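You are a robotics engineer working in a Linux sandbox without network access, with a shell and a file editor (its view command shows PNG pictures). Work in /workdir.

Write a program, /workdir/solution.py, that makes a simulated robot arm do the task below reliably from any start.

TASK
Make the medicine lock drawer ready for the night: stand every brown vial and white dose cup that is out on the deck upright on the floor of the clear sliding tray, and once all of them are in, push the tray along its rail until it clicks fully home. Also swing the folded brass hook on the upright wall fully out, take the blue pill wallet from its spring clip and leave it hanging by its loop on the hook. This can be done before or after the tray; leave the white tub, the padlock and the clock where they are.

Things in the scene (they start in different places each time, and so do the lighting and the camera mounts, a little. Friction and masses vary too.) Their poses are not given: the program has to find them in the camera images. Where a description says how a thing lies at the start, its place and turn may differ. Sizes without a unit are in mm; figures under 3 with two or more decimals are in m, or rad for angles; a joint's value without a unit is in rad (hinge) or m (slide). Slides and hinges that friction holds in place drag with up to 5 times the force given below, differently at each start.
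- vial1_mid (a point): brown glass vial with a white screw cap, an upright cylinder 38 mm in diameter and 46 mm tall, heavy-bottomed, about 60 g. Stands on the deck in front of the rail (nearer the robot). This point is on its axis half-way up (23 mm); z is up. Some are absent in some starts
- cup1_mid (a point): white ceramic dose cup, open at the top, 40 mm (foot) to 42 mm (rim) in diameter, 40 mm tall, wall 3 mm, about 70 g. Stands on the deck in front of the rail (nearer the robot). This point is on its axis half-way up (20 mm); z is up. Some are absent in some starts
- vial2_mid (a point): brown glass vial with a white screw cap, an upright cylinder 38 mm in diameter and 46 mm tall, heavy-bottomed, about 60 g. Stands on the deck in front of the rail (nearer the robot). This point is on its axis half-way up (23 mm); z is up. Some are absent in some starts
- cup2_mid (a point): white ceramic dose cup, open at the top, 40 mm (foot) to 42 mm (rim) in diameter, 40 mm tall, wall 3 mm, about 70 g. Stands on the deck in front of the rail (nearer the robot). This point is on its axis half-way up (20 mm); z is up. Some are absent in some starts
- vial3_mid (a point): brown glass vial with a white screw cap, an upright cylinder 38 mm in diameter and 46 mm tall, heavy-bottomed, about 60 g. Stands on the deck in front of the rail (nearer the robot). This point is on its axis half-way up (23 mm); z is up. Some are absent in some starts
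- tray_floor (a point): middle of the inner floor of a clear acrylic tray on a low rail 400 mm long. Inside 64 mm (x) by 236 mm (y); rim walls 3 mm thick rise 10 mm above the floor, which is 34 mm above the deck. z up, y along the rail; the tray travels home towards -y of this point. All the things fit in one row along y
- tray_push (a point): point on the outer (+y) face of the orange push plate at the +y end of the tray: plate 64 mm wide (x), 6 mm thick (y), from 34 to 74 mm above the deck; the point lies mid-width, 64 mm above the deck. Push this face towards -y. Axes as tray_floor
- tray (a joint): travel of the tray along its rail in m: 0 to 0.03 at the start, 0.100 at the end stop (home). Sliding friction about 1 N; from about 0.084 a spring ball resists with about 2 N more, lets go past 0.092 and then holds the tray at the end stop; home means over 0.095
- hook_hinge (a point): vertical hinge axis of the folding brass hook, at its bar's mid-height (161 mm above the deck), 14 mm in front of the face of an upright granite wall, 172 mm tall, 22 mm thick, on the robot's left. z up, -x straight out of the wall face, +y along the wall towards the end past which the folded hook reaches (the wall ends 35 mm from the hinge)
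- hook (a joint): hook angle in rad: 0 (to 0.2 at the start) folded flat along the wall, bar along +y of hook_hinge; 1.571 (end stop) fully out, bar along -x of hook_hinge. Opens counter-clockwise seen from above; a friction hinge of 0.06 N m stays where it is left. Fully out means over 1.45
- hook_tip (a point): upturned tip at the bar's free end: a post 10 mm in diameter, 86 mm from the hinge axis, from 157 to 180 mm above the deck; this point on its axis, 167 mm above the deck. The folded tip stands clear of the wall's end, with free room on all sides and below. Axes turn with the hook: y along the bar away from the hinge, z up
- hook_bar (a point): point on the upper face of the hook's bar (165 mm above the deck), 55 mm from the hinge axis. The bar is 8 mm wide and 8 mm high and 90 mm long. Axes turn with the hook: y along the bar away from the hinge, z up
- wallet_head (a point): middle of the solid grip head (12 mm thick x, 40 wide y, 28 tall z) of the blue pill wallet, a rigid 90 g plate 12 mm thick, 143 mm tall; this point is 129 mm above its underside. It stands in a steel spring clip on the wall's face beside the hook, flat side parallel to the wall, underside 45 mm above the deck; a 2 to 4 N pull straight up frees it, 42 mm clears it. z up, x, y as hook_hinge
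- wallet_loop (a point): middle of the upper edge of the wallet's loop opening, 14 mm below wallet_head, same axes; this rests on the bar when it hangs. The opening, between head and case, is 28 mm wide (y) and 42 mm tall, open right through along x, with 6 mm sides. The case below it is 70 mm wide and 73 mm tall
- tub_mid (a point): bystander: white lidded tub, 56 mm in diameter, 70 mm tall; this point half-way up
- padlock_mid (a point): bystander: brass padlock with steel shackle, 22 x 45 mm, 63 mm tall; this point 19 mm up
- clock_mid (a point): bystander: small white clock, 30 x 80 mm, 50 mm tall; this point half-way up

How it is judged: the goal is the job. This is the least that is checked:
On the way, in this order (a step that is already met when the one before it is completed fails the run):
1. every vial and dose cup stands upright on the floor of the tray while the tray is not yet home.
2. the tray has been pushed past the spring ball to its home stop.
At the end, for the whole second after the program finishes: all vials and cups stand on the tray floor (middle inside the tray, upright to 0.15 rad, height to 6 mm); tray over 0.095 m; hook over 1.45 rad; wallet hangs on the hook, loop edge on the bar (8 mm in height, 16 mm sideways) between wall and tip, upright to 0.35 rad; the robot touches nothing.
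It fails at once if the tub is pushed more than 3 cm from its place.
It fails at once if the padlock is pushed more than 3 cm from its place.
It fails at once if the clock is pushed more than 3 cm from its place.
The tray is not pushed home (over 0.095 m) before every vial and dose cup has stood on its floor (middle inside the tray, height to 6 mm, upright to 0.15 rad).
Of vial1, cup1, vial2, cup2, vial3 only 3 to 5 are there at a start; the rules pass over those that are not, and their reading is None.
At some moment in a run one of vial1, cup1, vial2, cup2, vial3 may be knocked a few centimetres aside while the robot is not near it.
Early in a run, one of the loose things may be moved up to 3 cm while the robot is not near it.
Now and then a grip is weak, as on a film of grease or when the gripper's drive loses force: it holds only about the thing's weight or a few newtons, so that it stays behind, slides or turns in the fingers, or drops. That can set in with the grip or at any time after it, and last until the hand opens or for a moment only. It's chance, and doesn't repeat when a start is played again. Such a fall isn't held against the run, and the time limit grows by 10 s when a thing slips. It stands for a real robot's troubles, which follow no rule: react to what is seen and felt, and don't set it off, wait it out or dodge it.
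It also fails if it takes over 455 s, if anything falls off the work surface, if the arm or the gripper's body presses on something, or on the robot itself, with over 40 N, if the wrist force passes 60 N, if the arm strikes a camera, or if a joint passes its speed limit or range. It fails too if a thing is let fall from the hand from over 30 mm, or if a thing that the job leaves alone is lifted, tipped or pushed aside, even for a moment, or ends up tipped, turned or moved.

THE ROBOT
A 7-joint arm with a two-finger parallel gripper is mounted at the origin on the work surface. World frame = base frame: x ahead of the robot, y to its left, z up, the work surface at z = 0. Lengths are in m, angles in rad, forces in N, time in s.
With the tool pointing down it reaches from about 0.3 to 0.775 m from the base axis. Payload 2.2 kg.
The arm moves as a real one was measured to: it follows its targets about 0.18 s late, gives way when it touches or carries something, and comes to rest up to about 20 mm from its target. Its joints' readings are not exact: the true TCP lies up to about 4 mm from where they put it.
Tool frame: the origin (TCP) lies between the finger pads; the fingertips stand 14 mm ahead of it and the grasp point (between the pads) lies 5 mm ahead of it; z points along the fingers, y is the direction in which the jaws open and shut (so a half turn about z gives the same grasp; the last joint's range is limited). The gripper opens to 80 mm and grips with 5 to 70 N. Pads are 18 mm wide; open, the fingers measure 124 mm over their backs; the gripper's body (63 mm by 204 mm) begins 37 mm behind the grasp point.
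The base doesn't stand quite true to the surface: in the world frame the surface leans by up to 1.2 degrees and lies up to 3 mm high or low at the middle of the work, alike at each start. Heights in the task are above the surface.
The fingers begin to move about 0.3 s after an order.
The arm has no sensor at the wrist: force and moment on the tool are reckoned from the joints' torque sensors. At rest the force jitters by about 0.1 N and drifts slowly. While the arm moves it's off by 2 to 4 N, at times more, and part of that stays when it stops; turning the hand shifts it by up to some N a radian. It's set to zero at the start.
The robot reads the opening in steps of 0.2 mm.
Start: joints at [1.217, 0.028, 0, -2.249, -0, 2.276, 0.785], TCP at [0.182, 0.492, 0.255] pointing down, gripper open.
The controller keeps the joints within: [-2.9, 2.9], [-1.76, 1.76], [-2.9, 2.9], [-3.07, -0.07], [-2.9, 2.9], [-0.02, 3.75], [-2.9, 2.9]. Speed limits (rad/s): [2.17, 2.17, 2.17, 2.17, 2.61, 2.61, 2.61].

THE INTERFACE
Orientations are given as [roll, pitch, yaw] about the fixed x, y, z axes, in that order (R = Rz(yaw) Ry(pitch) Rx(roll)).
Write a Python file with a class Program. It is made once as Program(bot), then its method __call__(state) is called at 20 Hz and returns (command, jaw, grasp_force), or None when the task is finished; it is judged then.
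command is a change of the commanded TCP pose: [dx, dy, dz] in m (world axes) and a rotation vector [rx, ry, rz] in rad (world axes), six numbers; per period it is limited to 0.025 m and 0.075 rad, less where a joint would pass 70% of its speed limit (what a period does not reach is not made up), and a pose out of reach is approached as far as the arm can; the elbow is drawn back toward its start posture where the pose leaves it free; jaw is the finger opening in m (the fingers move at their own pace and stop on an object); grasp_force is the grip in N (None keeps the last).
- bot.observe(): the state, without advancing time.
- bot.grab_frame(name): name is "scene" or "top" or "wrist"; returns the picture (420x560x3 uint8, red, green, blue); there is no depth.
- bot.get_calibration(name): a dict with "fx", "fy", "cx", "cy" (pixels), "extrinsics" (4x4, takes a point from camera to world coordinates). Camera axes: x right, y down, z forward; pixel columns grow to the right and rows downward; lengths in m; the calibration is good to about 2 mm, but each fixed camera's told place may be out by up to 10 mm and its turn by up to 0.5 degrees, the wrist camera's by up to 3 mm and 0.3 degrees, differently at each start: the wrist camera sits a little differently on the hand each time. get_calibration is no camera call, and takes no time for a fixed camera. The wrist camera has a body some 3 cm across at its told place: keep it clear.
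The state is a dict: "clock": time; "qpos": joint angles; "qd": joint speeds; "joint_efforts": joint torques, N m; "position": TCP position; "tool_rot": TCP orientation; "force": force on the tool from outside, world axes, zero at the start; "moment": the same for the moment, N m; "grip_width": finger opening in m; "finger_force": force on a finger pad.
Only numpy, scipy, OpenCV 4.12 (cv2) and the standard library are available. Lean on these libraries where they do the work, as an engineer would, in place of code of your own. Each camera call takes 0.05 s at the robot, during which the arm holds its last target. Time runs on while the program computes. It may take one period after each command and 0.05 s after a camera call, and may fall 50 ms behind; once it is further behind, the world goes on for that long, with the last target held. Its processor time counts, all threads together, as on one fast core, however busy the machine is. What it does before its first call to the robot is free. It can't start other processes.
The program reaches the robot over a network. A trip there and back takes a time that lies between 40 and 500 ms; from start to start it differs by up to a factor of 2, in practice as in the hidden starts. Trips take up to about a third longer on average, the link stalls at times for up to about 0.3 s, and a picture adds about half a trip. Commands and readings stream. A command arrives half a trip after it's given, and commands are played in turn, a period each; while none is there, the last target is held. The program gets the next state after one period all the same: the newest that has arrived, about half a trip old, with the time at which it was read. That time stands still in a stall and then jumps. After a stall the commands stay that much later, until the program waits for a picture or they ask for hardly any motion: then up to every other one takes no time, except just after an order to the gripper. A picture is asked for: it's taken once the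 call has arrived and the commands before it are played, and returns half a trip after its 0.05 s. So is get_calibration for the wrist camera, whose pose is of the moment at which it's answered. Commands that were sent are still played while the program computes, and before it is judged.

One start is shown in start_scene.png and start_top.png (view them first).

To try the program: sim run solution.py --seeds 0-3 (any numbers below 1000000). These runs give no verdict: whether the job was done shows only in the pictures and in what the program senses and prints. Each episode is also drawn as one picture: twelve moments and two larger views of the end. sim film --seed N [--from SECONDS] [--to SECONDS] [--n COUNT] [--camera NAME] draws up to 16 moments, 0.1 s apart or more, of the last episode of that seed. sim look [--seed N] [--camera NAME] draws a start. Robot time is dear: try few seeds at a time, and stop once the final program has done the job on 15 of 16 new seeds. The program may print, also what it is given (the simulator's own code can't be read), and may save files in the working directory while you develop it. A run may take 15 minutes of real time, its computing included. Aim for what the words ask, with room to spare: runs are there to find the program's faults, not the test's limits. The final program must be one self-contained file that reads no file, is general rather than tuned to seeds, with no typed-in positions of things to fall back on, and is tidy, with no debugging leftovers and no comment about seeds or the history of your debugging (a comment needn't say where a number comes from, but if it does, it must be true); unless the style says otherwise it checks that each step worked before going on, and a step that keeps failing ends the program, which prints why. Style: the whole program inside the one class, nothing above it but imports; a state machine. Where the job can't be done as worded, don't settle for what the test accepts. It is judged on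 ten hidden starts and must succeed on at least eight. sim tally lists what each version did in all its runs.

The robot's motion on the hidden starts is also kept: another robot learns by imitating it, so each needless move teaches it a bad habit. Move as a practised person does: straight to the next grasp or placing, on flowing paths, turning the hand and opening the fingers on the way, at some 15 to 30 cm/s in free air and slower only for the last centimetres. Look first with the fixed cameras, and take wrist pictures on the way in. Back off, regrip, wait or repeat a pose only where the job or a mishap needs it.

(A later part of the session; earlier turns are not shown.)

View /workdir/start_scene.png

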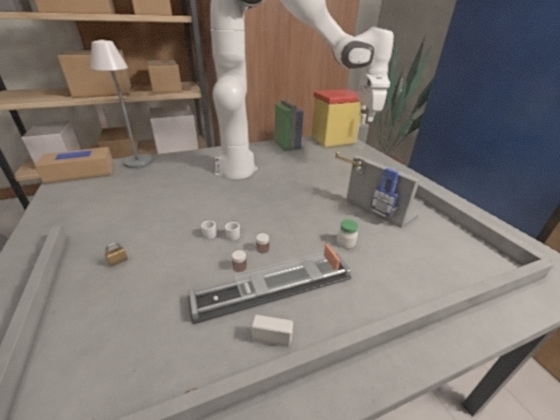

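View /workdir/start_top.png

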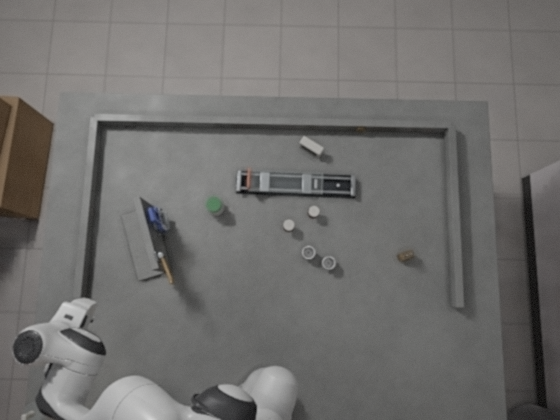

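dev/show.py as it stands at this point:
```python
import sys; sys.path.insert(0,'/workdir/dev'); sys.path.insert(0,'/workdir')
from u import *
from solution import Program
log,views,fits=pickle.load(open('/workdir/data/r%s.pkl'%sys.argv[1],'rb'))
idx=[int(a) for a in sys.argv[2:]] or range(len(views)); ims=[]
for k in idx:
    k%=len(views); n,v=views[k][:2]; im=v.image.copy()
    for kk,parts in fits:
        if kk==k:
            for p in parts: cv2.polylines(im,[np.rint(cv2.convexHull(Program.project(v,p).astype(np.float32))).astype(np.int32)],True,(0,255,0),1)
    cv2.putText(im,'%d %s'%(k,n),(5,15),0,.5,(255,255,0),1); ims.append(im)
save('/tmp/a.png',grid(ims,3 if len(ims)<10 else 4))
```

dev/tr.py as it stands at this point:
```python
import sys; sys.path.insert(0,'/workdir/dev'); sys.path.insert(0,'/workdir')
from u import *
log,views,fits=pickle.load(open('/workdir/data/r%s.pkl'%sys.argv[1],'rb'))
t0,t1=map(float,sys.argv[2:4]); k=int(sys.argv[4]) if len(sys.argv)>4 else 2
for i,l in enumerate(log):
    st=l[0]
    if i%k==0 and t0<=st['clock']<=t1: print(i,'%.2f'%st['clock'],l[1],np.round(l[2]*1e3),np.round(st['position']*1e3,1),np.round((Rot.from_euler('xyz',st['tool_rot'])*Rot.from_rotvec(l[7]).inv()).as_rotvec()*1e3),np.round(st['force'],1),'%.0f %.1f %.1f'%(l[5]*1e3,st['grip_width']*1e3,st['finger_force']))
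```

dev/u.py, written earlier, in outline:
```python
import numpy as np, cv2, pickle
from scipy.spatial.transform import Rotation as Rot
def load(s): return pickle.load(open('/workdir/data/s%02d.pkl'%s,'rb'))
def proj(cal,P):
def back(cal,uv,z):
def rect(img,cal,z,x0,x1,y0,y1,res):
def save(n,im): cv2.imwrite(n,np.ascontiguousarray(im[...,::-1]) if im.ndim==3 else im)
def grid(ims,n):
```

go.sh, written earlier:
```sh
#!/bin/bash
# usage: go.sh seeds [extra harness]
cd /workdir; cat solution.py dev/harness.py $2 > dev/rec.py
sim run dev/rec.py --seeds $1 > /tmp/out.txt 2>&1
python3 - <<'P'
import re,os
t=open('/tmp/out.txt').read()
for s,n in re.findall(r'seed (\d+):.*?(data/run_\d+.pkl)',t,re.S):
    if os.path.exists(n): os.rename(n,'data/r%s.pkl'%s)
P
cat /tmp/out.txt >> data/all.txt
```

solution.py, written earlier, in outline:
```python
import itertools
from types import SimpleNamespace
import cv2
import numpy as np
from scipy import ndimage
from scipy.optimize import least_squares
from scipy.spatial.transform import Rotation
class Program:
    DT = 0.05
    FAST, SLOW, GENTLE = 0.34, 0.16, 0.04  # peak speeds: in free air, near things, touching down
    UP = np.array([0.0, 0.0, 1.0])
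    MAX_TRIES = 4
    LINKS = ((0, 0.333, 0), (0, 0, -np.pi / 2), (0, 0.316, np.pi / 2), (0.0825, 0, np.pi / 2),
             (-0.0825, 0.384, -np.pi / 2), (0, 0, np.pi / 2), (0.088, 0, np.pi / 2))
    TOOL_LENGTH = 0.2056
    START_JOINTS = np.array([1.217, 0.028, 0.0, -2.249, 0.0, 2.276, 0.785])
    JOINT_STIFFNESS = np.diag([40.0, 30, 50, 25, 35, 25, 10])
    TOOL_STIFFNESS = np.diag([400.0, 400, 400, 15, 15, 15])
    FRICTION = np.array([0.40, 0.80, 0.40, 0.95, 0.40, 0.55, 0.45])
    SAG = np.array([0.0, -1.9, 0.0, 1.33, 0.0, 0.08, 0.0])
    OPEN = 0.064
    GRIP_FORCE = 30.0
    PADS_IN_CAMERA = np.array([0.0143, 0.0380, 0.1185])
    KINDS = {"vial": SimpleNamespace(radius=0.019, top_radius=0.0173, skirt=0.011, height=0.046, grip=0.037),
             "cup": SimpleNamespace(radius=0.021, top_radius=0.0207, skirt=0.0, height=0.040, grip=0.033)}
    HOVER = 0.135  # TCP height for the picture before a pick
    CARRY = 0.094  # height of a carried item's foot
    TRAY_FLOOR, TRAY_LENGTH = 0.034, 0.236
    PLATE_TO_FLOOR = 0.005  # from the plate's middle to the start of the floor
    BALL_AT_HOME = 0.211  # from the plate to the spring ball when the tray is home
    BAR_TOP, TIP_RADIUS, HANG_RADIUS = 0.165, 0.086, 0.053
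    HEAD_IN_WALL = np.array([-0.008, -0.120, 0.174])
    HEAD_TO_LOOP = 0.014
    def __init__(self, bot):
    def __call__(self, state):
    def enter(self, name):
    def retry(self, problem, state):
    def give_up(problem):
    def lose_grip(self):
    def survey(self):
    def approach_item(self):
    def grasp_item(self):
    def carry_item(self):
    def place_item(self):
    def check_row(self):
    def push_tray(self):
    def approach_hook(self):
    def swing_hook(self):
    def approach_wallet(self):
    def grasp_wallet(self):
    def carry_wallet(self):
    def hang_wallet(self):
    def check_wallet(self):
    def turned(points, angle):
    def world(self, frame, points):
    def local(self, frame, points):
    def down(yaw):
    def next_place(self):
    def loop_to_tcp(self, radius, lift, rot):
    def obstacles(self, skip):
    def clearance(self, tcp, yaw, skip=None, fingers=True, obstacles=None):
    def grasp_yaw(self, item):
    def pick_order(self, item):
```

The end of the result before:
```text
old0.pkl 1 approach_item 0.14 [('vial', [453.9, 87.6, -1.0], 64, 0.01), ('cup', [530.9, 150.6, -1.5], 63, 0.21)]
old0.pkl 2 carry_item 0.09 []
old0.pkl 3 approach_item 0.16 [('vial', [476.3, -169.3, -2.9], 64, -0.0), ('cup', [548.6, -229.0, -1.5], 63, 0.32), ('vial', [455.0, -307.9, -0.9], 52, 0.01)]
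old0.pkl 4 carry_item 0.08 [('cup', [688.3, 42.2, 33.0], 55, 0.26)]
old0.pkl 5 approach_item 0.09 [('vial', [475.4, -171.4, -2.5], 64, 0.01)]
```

```bash
cd /workdir; time dev/go.sh 0-1; cat /tmp/out.txt
```

```text
seed 0: ran (82.43 s, 1.98 s of it while the program computed)
  peaks (forces smoothed over 0.04 s; joint_speed as a share of its limit): {'wrist_N': 14.91, 'joint_speed': 0.51}
  printed:
    data/run_219145167417.pkl
    0.0 approach_item err [-0.1 -0.3 -2.4] w 80.6 F [0. 0. 0.]
         look err [-3.  -0.7 -5.9]
         tops [('vial', [453.8, 87.6, -1.1]), ('cup', [530.8, 150.7, -1.5])]
    6.5 grasp_item err [0. 0. 0.] w 64.0 F [-6.2  0.2 -0.5]
    8.7 carry_item err [0. 0. 0.] w 40.2 F [-5.6 -0.4  2.6]
         look err [ 0.1  2.3 -1.1]
         fit [ 0.6853  0.0712 -0.0016  0.0412] d [-0.0047 -0.0068 -0.0016 -0.0238] 0.98
         tops []
    11.1 place_item err [0. 0. 0.] w 40.2 F [-4.8  0.2 -1. ]
    13.3 approach_item err [ -0.5   1.2 -72.7] w 41.8 F [-4.4  0.6  0.4]
         look err [-0.4 -1.7 -0.4]
         tops [('vial', [476.3, -169.2, -3.1]), ('cup', [548.6, -229.0, -1.5]), ('vial', [454.9, -307.9, -1.1])]
    15.9 grasp_item err [0. 0. 0.] w 64.0 F [-4.1 -0.2 -1. ]
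    18.0 carry_item err [0. 0. 0.] w 40.9 F [-6.7 -0.9 -2.4]
         look err [ 0.1  5.7 -0.1]
         tops [('cup', [687.6, 42.7, 32.5])]
    20.7 place_item err [0. 0. 0.] w 40.6 F [-4.4  0.2 -1.5]
    22.8 approach_item err [ -0.6   0.1 -70.2] w 40.6 F [-4.5  0.5  2.9]
         look err [-1.  -1.7  0.9]
         tops [('vial', [475.4, -171.4, -2.7])]
    25.5 grasp_item err [0. 0. 0.] w 64.0 F [-3.6  0.6 -1.5]
    27.5 carry_item err [0. 0. 0.] w 37.5 F [-4.5 -0.1 -1.3]
         look err [ 0.5  4.8 -0.2]
         tops [('cup', [690.3, -5.2, 33.8])]
    30.5 place_item err [0. 0. 0.] w 37.5 F [-4.9  1.7 -0.9]
    32.8 approach_item err [ -0.7   1.7 -67.3] w 40.9 F [-3.8 -0.5  1.3]
         look err [-0.6  1.9  1.7]
         tops [('vial', [456.2, 86.5, -2.0])]
    35.3 grasp_item err [0. 0. 0.] w 64.0 F [-2.4  0.8  0.8]
    37.4 carry_item err [0. 0. 0.] w 37.5 F [-5.6  0.5 -0.3]
         look err [-0.5 -1.5  0.1]
         tops [('vial', [693.2, -48.2, 32.1])]
    40.3 place_item err [0. 0. 0.] w 37.7 F [-5.1  1.8 -0.8]
    42.4 approach_item err [ -1.4   0.8 -71. ] w 37.9 F [-4.6  1.1 -1.1]
         look err [-1.1 -1.   0.1]
         tops [('vial', [456.9, -310.9, -4.1])]
    45.2 grasp_item err [0. 0. 0.] w 64.0 F [-3.9  0.8 -1. ]
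    47.3 carry_item err [0. 0. 0.] w 37.5 F [-4.5  0.9  0.1]
    an item slipped: trying again
    48.3 approach_item err [-57.9 -47.1 -56.6] w 25.9 F [-5.4 -0.4 -2.1]
         look err [-1.8 -2.4  0.5]
         tops [('vial', [459.8, -310.4, -4.7])]
    49.8 grasp_item err [0. 0. 0.] w 64.0 F [-2.9 -0.4 -1.4]
    51.9 carry_item err [0. 0. 0.] w 37.5 F [-4.9  1.9 -0.8]
         look err [0.9 4.3 0.1]
         tops [('vial', [694.9, -91.0, 30.7]), ('vial', [694.0, -48.4, 31.5])]
    54.9 place_item err [0. 0. 0.] w 37.5 F [-5.5  2.2  0.7]
    56.5 check_row err [-0.4  1.9  1.7] w 37.5 F [-4.8 -0.4 -0.7]
         look err [ 0.6  4.3 -1.1]
         tops [('vial', [690.3, -52.5, 33.7]), ('cup', [688.8, -9.3, 34.3]), ('vial', [690.9, -95.6, 33.2]), ('cup', [675.4, 41.4, 30.2]), ('vial', [693.3, -139.2, 34.7])]
    58.7 push_tray err [0. 0. 0.] w 59.9 F [-4.6  2.   0.5]
         push 10.1 [-5.3331 11.374  -3.2191] to_go 0.1 [ 0.0003 -0.0868  0.0645]
    62.1 approach_hook err [  0.8 -11.9   0. ] w 0.5 F [-5.3 11.1 -3.3]
         look err [-1.1  3.1  0.1]
         fit [ 0.4621  0.2956 -0.0026  1.5775] d [-0.0123 -0.0075 -0.0026 -0.0273] 0.77
         fit [0.5847 0.2737 0.1684 1.4545 0.0022] d [-0.0083 -0.0091 -0.0056 -0.0133  0.0022] 0.62
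    65.3 swing_hook err [0. 0. 0.] w 0.5 F [-2.5  1.1 -0.9]
    68.2 approach_wallet err [  9.5  -0.4 -10.6] w 0.5 F [-6.9  3.4  0.2]
         look err [ 2.5 -1.  -2. ]
         fit [0.4648 0.3001 0.0029 3.0426] d [0.0027 0.0045 0.0056 0.0111] 0.94
         fit [0.5918 0.2731 0.1574 1.4968 0.016 ] d [ 0.0113 -0.0014 -0.014   0.0362  0.016 ] 0.47
    70.3 grasp_wallet err [0. 0. 0.] w 64.0 F [-3.5  0.6 -0.8]
    72.6 carry_wallet err [0. 0. 0.] w 40.2 F [-4.7 -2.2  3. ]
         look err [-1.5  2.   1.4]
         fit [ 0.4634  0.2962 -0.003   3.0465] d [-0.0014 -0.0038 -0.0059  0.0039] 0.92
         fit [0.4518 0.1904 0.2248 1.5022 0.0252] d [0.0005 0.0097 0.0174 0.0742 0.0252] 0.61
    75.5 hang_wallet err [0. 0. 0.] w 40.0 F [-1.6  2.  -2.8]
    78.0 check_wallet err [-2.2  3.6  5.2] w 40.0 F [-4.   1.5  2. ]
         look err [1.3 2.1 7.8]
    Done
    79.8 None err [0. 0. 0.] w 59.9 F [-2.   0.7 -0.6]
seed 1: ran (85.96 s, 2.31 s of it while the program computed)
  peaks (forces smoothed over 0.04 s; joint_speed as a share of its limit): {'wrist_N': 13.62, 'joint_speed': 0.62}
  printed:
    data/run_219145303745.pkl
    0.0 approach_item err [-0.1 -0.3 -2.4] w 80.6 F [0. 0. 0.]
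         look err [ 0.6  1.6 -1.2]
         tops [('cup', [555.2, -288.2, -3.7]), ('vial', [528.2, -219.0, -4.9])]
    9.4 grasp_item err [0. 0. 0.] w 64.0 F [0.2 3.  1.8]
    11.8 carry_item err [0. 0. 0.] w 41.1 F [1.4 1.8 0.5]
         look err [0.4 5.6 0. ]
         fit [ 0.7089 -0.0367 -0.0029 -0.0659] d [ 0.0109 -0.0227 -0.0029 -0.0309] 0.83
         tops []
    14.8 place_item err [0. 0. 0.] w 41.1 F [-0.1  2.7 -0.9]
    17.2 approach_item err [ -0.5  -0.9 -73.6] w 41.1 F [-0.6  0.1  3.2]
         look err [-0.7 -0.4  1.9]
         tops [('cup', [546.2, -63.4, -2.4])]
    19.4 grasp_item err [0. 0. 0.] w 64.0 F [ 3.8 -0.3 -0.1]
    21.6 carry_item err [0. 0. 0.] w 40.9 F [ 1.5  1.3 -0.7]
         look err [ 0.3 -0.1 -1.3]
         tops [('cup', [709.8, -67.3, 33.6])]
    24.1 place_item err [0. 0. 0.] w 40.0 F [ 1.7  2.9 -2.1]
    26.3 approach_item err [ -1.    1.3 -75.2] w 40.0 F [1.9 2.3 1. ]
         look err [-1.6 -2.9  0.8]
         tops [('vial', [528.4, -218.7, -3.8])]
    28.7 grasp_item err [0. 0. 0.] w 64.0 F [ 4.8  1.  -0.8]
    31.0 carry_item err [0. 0. 0.] w 37.5 F [ 1.5  5.1 -0.9]
         look err [ 1.5  6.  -0.8]
         tops [('cup', [706.8, -112.2, 32.5])]
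    33.6 place_item err [0. 0. 0.] w 37.7 F [-0.7  1.7 -0.9]
    35.7 approach_item err [ -1.3   0.8 -72.9] w 37.7 F [1.4 1.3 0. ]
         look err [-0.   2.4  0.8]
         tops [('vial', [469.3, 135.7, -1.8])]
    38.8 grasp_item err [0. 0. 0.] w 64.0 F [ 4.3  2.3 -0.5]
    41.2 carry_item err [0. 0. 0.] w 37.5 F [1.7 3.1 0.7]
         look err [-0.7  0.1 -0.3]
         tops [('vial', [704.5, -156.4, 30.9])]
    45.1 place_item err [0. 0. 0.] w 37.5 F [ 0.8  1.6 -2.8]
    47.2 approach_item err [ -0.5   0.9 -68.3] w 37.5 F [ 0.3 -0.   2.2]
         look err [-0.4  1.4  1.7]
         tops [('vial', [372.3, -275.1, -2.5])]
    50.3 grasp_item err [0. 0. 0.] w 64.0 F [ 3.1 -0.1  1.8]
    52.5 carry_item err [0. 0. 0.] w 37.5 F [1.  2.8 0.7]
         look err [ 1.   3.8 -0.1]
         tops [('vial', [703.9, -199.7, 30.9]), ('vial', [705.5, -156.4, 30.5])]
    55.9 place_item err [0. 0. 0.] w 37.5 F [ 0.8  4.4 -1.4]
    57.8 check_row err [0.7 2.1 4.5] w 37.5 F [1.4 4.3 2.4]
         look err [ 2.3  4.5 -1.2]
         tops [('vial', [701.1, -161.2, 33.6]), ('cup', [708.1, -72.0, 31.1]), ('cup', [704.4, -117.1, 31.5]), ('vial', [699.3, -203.8, 35.0]), ('vial', [697.5, -245.1, 36.2])]
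    60.2 push_tray err [0. 0. 0.] w 59.9 F [ 1.6  3.2 -1.9]
         push 11.1 [ 3.5743 12.0125 -3.3127] to_go 0.07699999999999993 [-0.0006 -0.0619  0.0654]
    63.5 approach_hook err [ -0.4 -12.   -0. ] w 0.5 F [ 3.7 11.9 -3.6]
         look err [-1.6  3.1  0.2]
         fit [ 0.442   0.2929 -0.0024  1.9548] d [ 0.0085 -0.0221 -0.0024 -0.0299] 0.77
         fit [0.5629 0.3184 0.1728 1.8383 0.0036] d [ 0.0122 -0.0237 -0.0012 -0.0269  0.0036] 0.67
    67.6 swing_hook err [0. 0. 0.] w 0.5 F [ 1.6  3.  -0.7]
    70.5 approach_wallet err [  1.2   6.1 -11.1] w 0.5 F [-4.2  6.3  0.5]
         look err [ 2.1  0.7 -2. ]
         fit [0.4451 0.2991 0.0041 3.4134] d [ 0.0031  0.0062  0.0065 -0.003 ] 0.94
         fit [0.5656 0.3218 0.1705 1.8347 0.0121] d [ 0.0059  0.004  -0.0011 -0.0109  0.0121] 0.66
    72.7 grasp_wallet err [0. 0. 0.] w 64.0 F [2.1 3.  1.4]
    75.2 carry_wallet err [0. 0. 0.] w 39.7 F [1.4 3.4 0. ]
         look err [-1.7  2.1  1.6]
         fit [ 0.4451  0.2973 -0.0025  3.4153] d [-0.0001 -0.0018 -0.0066  0.0019] 0.89
         fit [ 0.4745  0.1851  0.2128  1.847  -0.0053] d [-0.0016  0.0015  0.0041  0.0232 -0.0053] 0.68
    78.3 hang_wallet err [0. 0. 0.] w 39.7 F [ 3.2  3.  -4.2]
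    80.7 check_wallet err [-2.8  4.   5.2] w 39.7 F [1.9 4.2 2.9]
         look err [0.4 2.8 7.5]
    Done
    82.6 None err [0. 0. 0.] w 59.9 F [ 2.1  3.  -0.9]
seed 0 drawn, picture: /workdir/pics/film_17_0.png
seed 1 drawn, picture: /workdir/pics/film_17_1.png
2 run

real	2m39.910s
user	0m0.085s
sys	0m0.113s
```

```bash
cd /workdir; python3 dev/show.py 0 -7 -6 -5 -4 -3 -1; cp /tmp/a.png /tmp/b.png;  python3 dev/show.py 1 -7 -6 -5 -4 -3 -1; python3 -c "
import cv2,numpy as np
cv2.imwrite('/tmp/a.png',np.vstack([cv2.imread('/tmp/b.png'),cv2.imread('/tmp/a.png')]))"
```

View /tmp/a.png

View /workdir/pics/film_17_0.png

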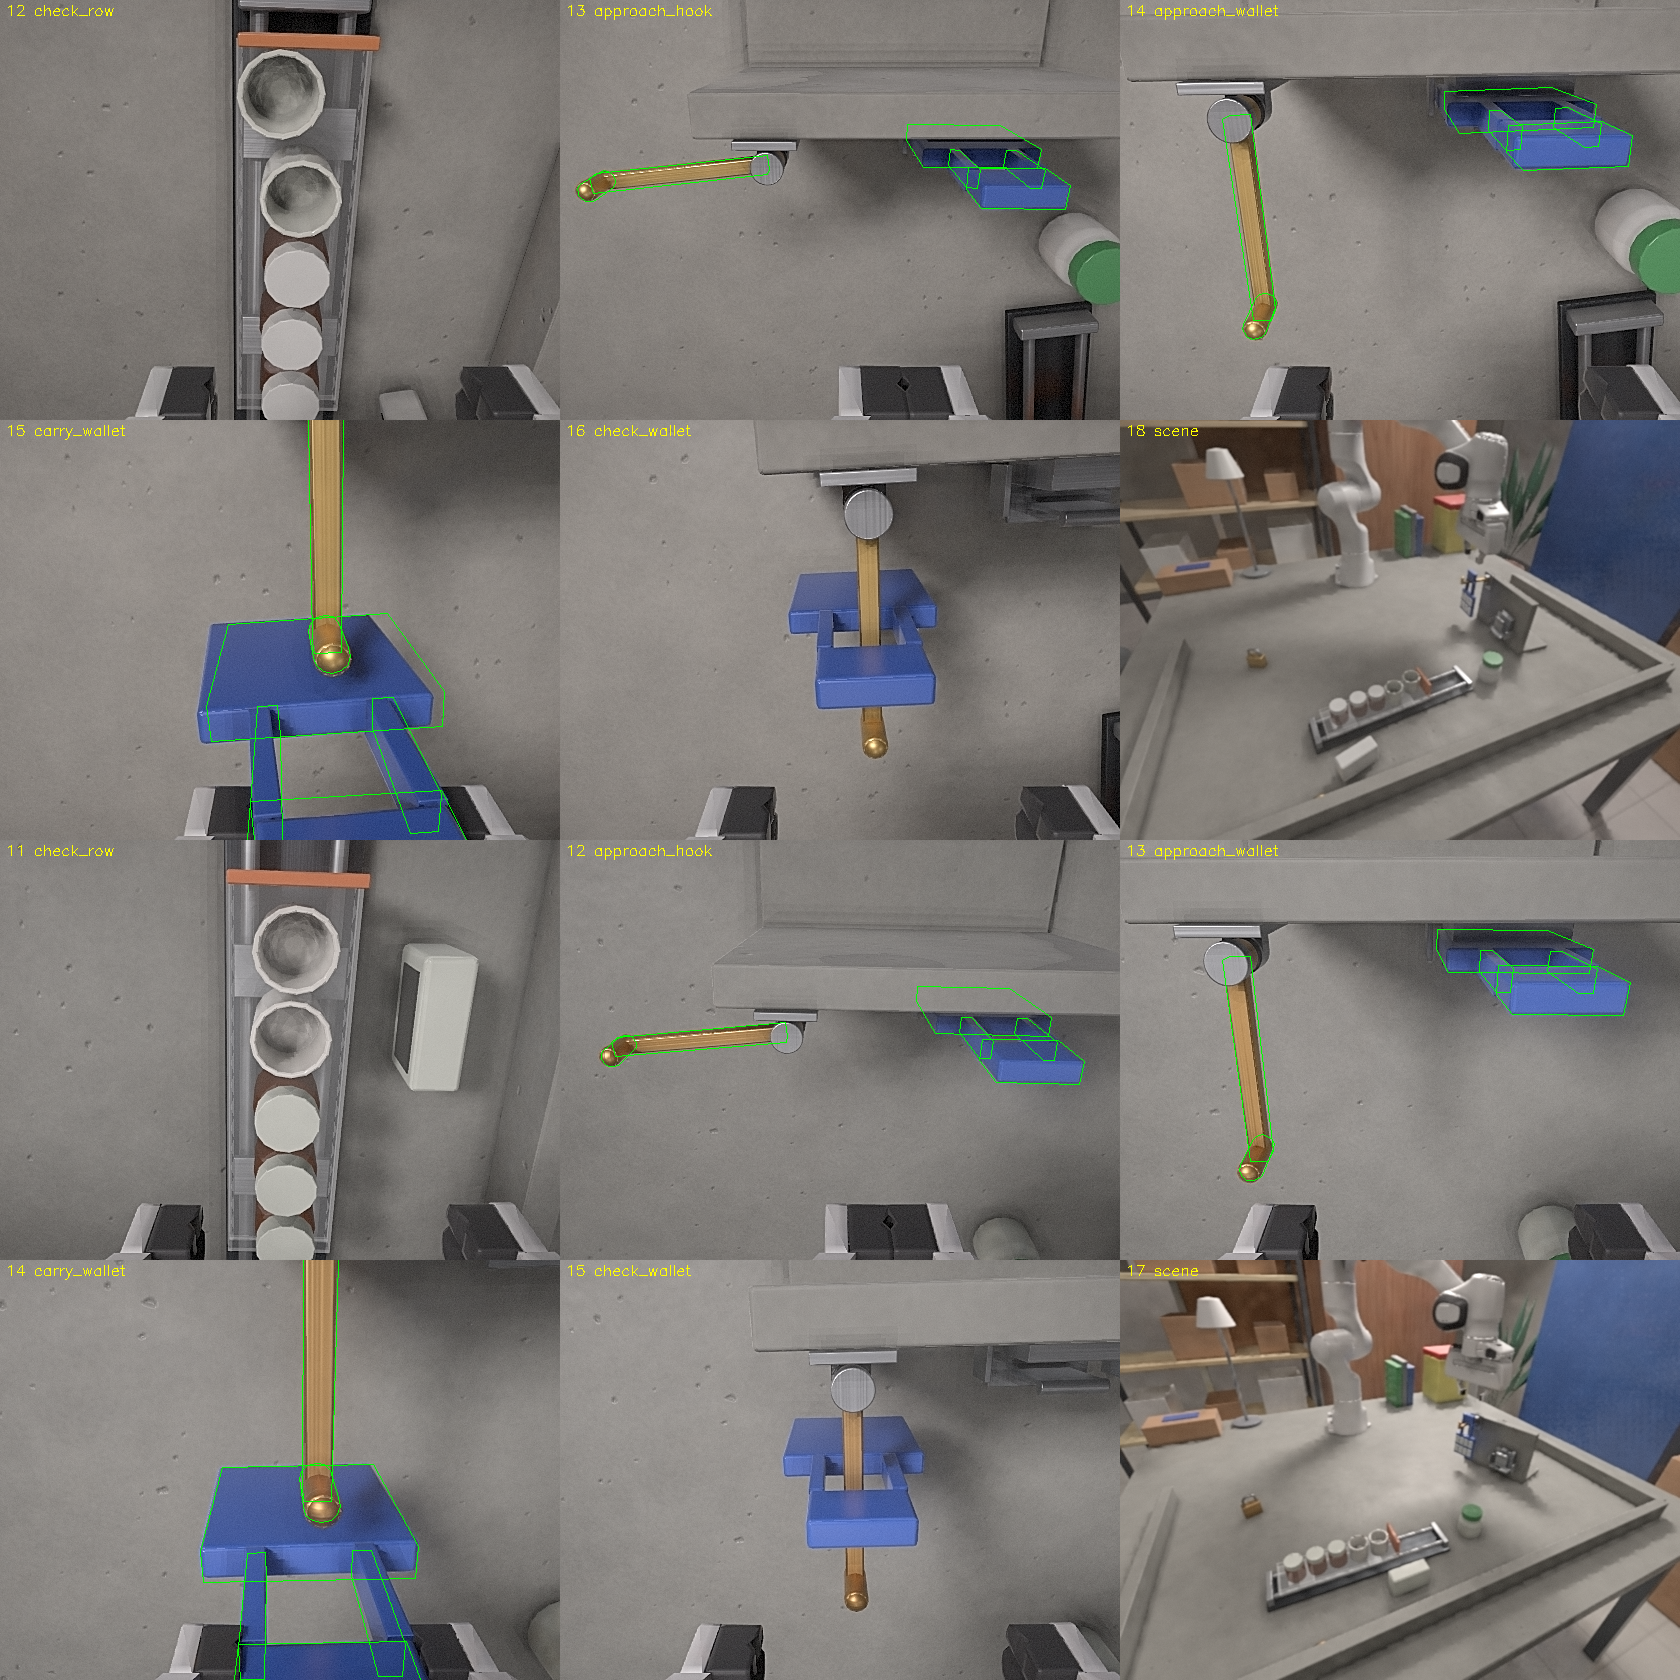

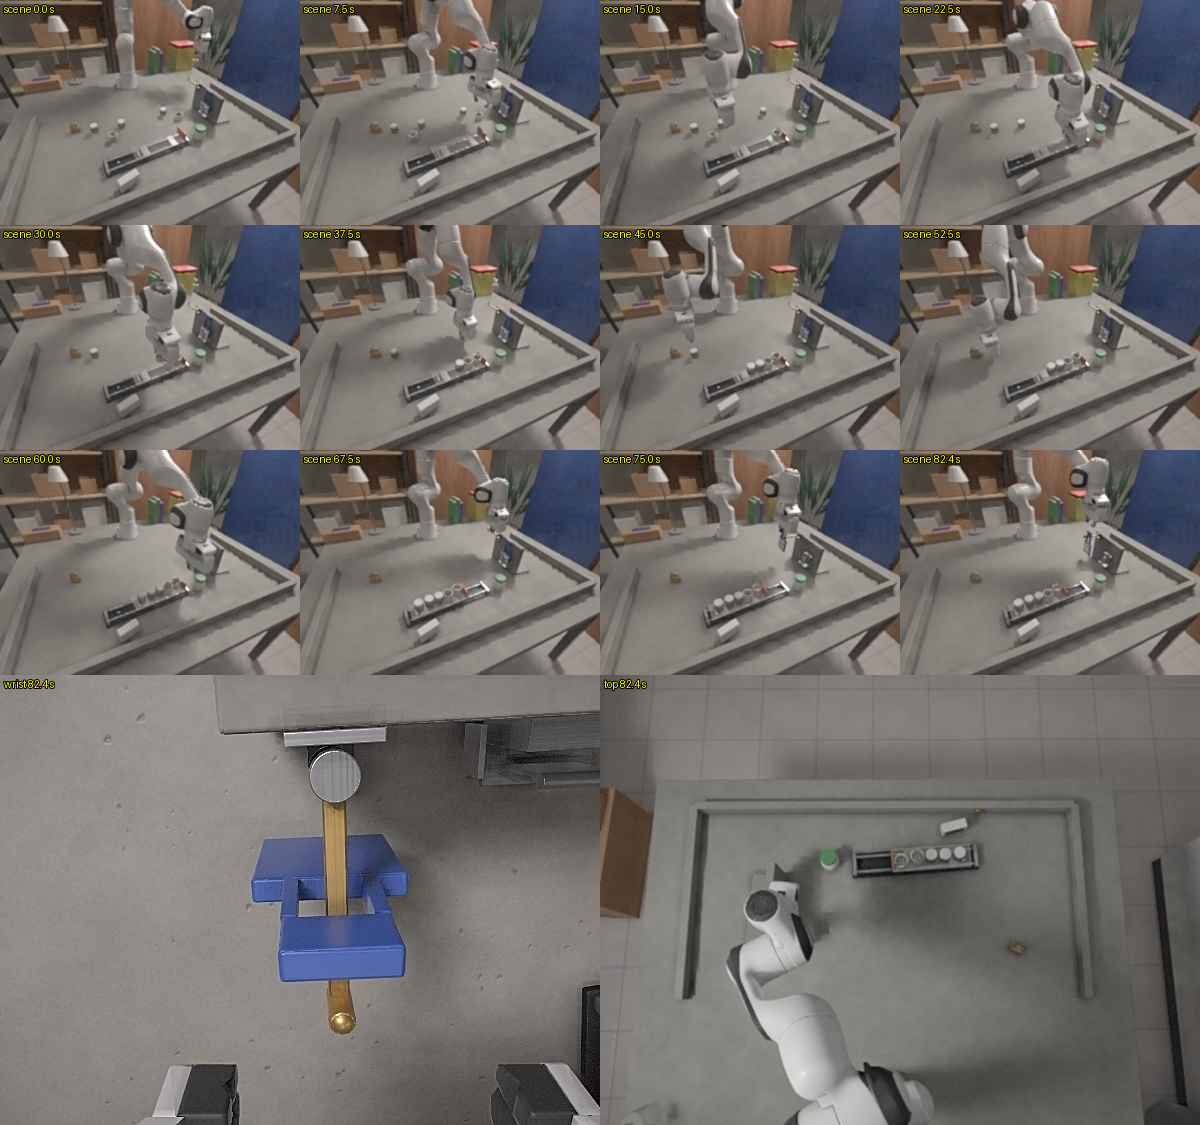

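```bash
cd /workdir; cp data/r0.pkl data/a0.pkl; cp data/r1.pkl data/a1.pkl; python3 dev/tr.py 0 47.1 48.4; python3 dev/tr.py 0 75.5 78.2 3;  python3 - <<'E'
import sys; sys.path.insert(0,'/workdir/dev'); sys.path.insert(0,'/workdir')
from u import *
from solution import Program
ims=[]
for f,ks in (('a0',(13,14)),('a1',(12,13))):
    log,views,fits=pickle.load(open('/workdir/data/%s.pkl'%f,'rb'))
    for k in ks:
        v=views[k][1]; im=v.image.copy()
        for n,t in(('brass',.1),('blue',.08)):
            m=(Program.colour(v,n)>t).astype(np.uint8); e=m>cv2.erode(m,np.array([[0,1,0],[1,1,1],[0,1,0]],np.uint8)); im[e]=(255,0,0)
        ims.append(cv2.resize(im[70:350],None,fx=1.6,fy=1.6,interpolation=cv2.INTER_NEAREST))
save('/tmp/a.png',grid(ims,2))
E
sim film --seed 0 --from 20 --to 57 --n 16 --camera scene
```

View /tmp/a.png

```text
754 47.17 grasp_item [ 457. -311.   33.] [ 457.  -310.4   30.7] [-1.  3.  1.] [-4.   0.6 -0.4] 0 39.3 0.0
756 47.25 grasp_item [ 457. -311.   33.] [ 457.  -310.4   30.7] [-1.  3.  1.] [-4.5  0.9 -0. ] 0 37.5 30.0
758 47.33 carry_item [ 457. -310.   33.] [ 457.  -310.4   30.7] [ 0. -0. -0.] [-4.6  0.9  0.3] 0 37.5 30.0
760 47.47 carry_item [ 457. -310.   44.] [ 457.  -310.4   30.7] [ 1. -1. -0.] [-4.4  0.6 -0.5] 0 37.9 3.1
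762 47.55 carry_item [ 457. -310.   65.] [ 457.  -310.4   30.7] [ 1. -1. -1.] [-4.3  0.6 -0.4] 0 37.9 2.9
764 47.67 carry_item [ 457. -310.   90.] [ 457.  -310.4   30.7] [ 2. -1. -1.] [-4.3  0.5 -0.3] 0 37.9 2.9
766 47.76 carry_item [ 459. -309.  111.] [ 457.  -310.4   30.7] [ 2. -1. -1.] [-4.5  0.5 -0.2] 0 37.9 2.9
768 47.86 carry_item [ 464. -306.  124.] [ 457.  -310.4   30.7] [ 2. -2. -2.] [-4.3  0.6 -0.5] 0 37.9 2.9
770 47.96 carry_item [ 474. -299.  127.] [ 457.3 -310.5   31.2] [ 2. -2. -2.] [-4.3  1.1 -1.7] 0 37.9 2.9
772 48.07 carry_item [ 489. -288.  127.] [ 458.5 -311.1   36.5] [ 2. -4. -1.] [-3.5 -0.1 -3.5] 0 37.9 2.9
774 48.14 carry_item [ 509. -274.  127.] [ 459.9 -311.6   45.8] [ 4. -3. -1.] [-5.7 -0.4 -3.5] 0 37.9 2.9
776 48.26 approach_item [ 521. -266.  127.] [ 463.  -312.7   70.7] [ 6. -3. -0.] [-5.4 -0.4 -2.1] 64 25.9 0.0
778 48.37 approach_item [ 516. -270.  128.] [ 466.  -312.9   99.6] [ 6. -6. -1.] [-4.7 -0.1 -1.1] 64 5.4 0.0
1242 75.69 hang_wallet [451. 176. 203.] [451.2 180.  210.3] [ 1. -1.  1.] [-1.6  1.7 -2.7] 0 40.0 29.5
1245 75.85 hang_wallet [452. 173. 188.] [451.2 180.  210.3] [ 4. -4.  3.] [-1.6  1.9 -2.6] 0 40.0 29.5
1248 75.99 hang_wallet [453. 190. 186.] [451.2 180.  210.3] [ 4. -4.  3.] [-1.6  1.9 -2.6] 0 40.0 29.5
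1251 76.15 hang_wallet [456. 213. 186.] [451.3 180.  210. ] [ 5. -6.  3.] [-1.7  2.2 -2.3] 0 40.0 29.5
1254 76.29 hang_wallet [457. 229. 186.] [450.  178.1 206.1] [ 6. -9.  0.] [-2.2  2.8 -0.8] 0 40.0 29.5
1257 76.41 hang_wallet [458. 233. 183.] [449.1 175.6 197.6] [ 6. -8. -3.] [-2.9  0.7 -0.6] 0 40.0 29.5
1260 76.58 hang_wallet [458. 233. 174.] [449.3 184.  187.8] [ 1.  3. -3.] [-3.4 -1.3 -2.5] 0 40.0 29.5
1263 76.75 hang_wallet [458. 233. 163.] [452.2 208.7 187.4] [ 5. -1. -2.] [-3.9 -0.4 -1.6] 0 40.0 29.5
1266 76.89 hang_wallet [458. 233. 158.] [453.3 227.6 187.9] [ 7. -2.  0.] [-4.  -0.  -1.5] 0 40.0 29.5
1269 77.05 hang_wallet [458. 233. 158.] [454.  235.8 185.7] [ 7. -0.  0.] [-4.5  0.6 -0.7] 0 40.0 29.5
1272 77.20 hang_wallet [458. 233. 158.] [454.7 236.2 179.3] [ 8. -2. -0.] [-3.6  0.9 -0.7] 0 40.0 29.5
1275 77.30 hang_wallet [458. 233. 158.] [454.7 236.2 172.3] [ 8. -3. -0.] [-3.6  1.6  0.2] 0 40.0 29.5
1278 77.49 hang_wallet [458. 233. 158.] [455.3 236.6 162.8] [10. -7. -0.] [-3.6  0.9  2.8] 0 40.0 29.5
1281 77.65 hang_wallet [458. 233. 158.] [455.4 236.6 162.9] [11. -7. -0.] [-3.9  1.2  1.9] 60 40.0 29.5
1284 77.79 hang_wallet [458. 233. 158.] [455.4 236.6 162.9] [11. -7. -0.] [-3.9  1.2  1.9] 60 40.0 29.5
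1287 77.94 hang_wallet [458. 233. 158.] [455.4 236.6 162.9] [11. -7. -0.] [-4.   1.3  2. ] 60 40.0 29.5
1290 78.06 check_wallet [458. 233. 164.] [455.4 236.5 162.9] [11. -7. -0.] [-4.   1.4  1.9] 60 40.0 29.5
picture: /workdir/pics/part_0_0.png
```

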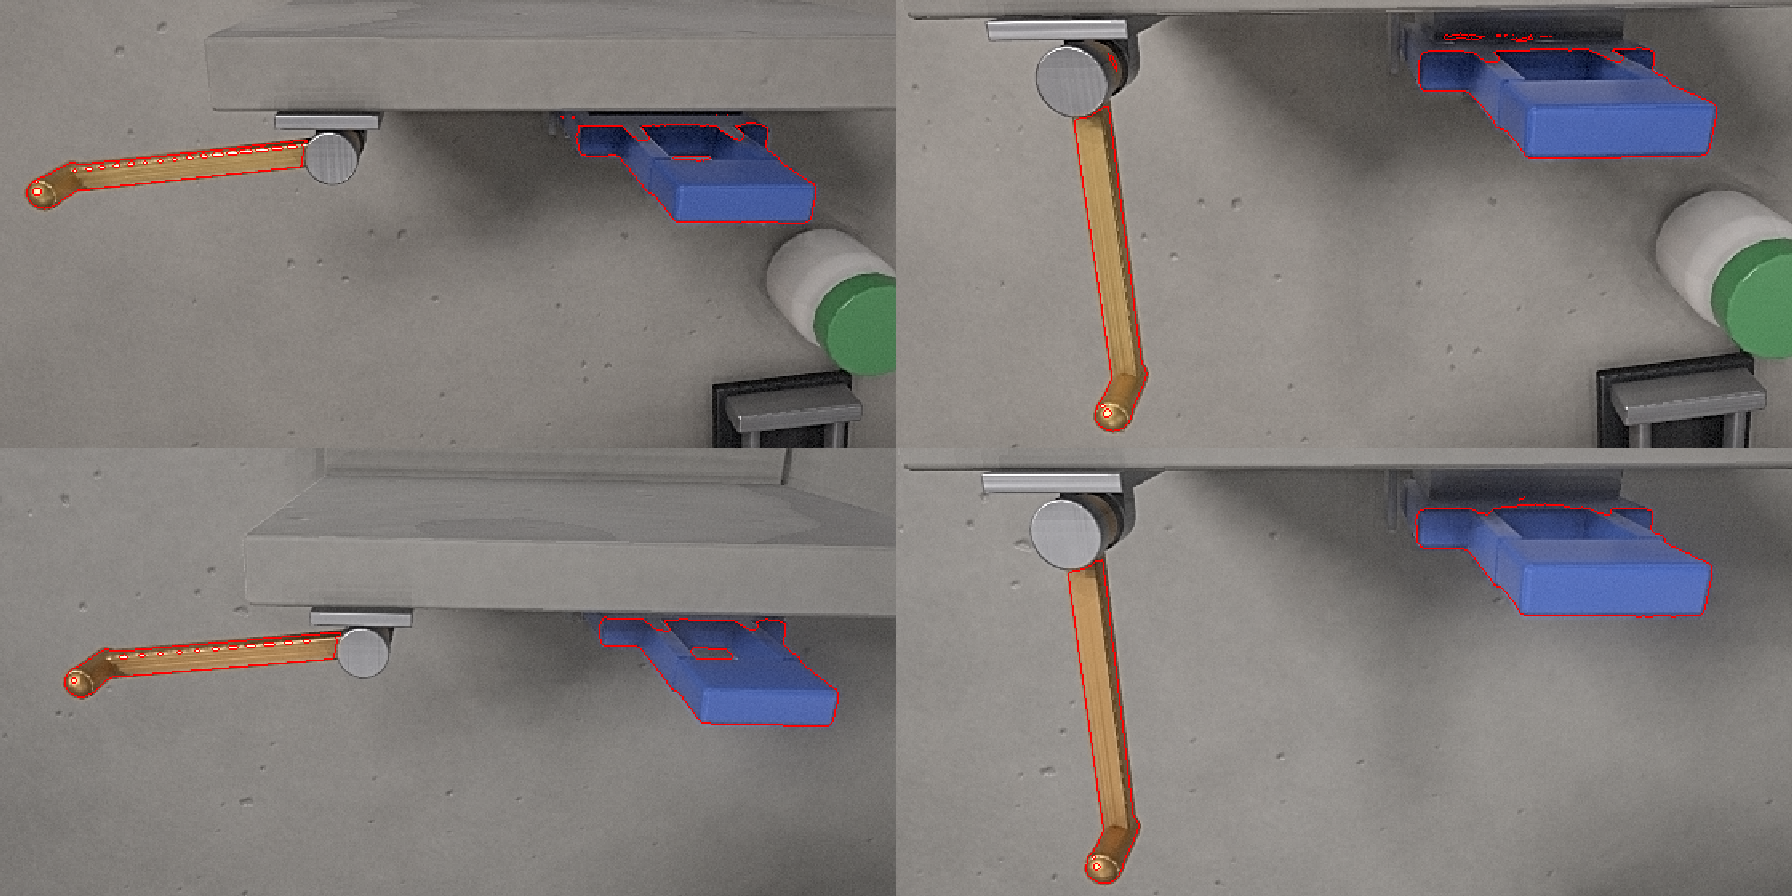

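```bash
cd /workdir; python3 dev/show.py 0 4 6 8 11 12 -2
```

View /tmp/a.png

View /workdir/pics/part_0_0.png

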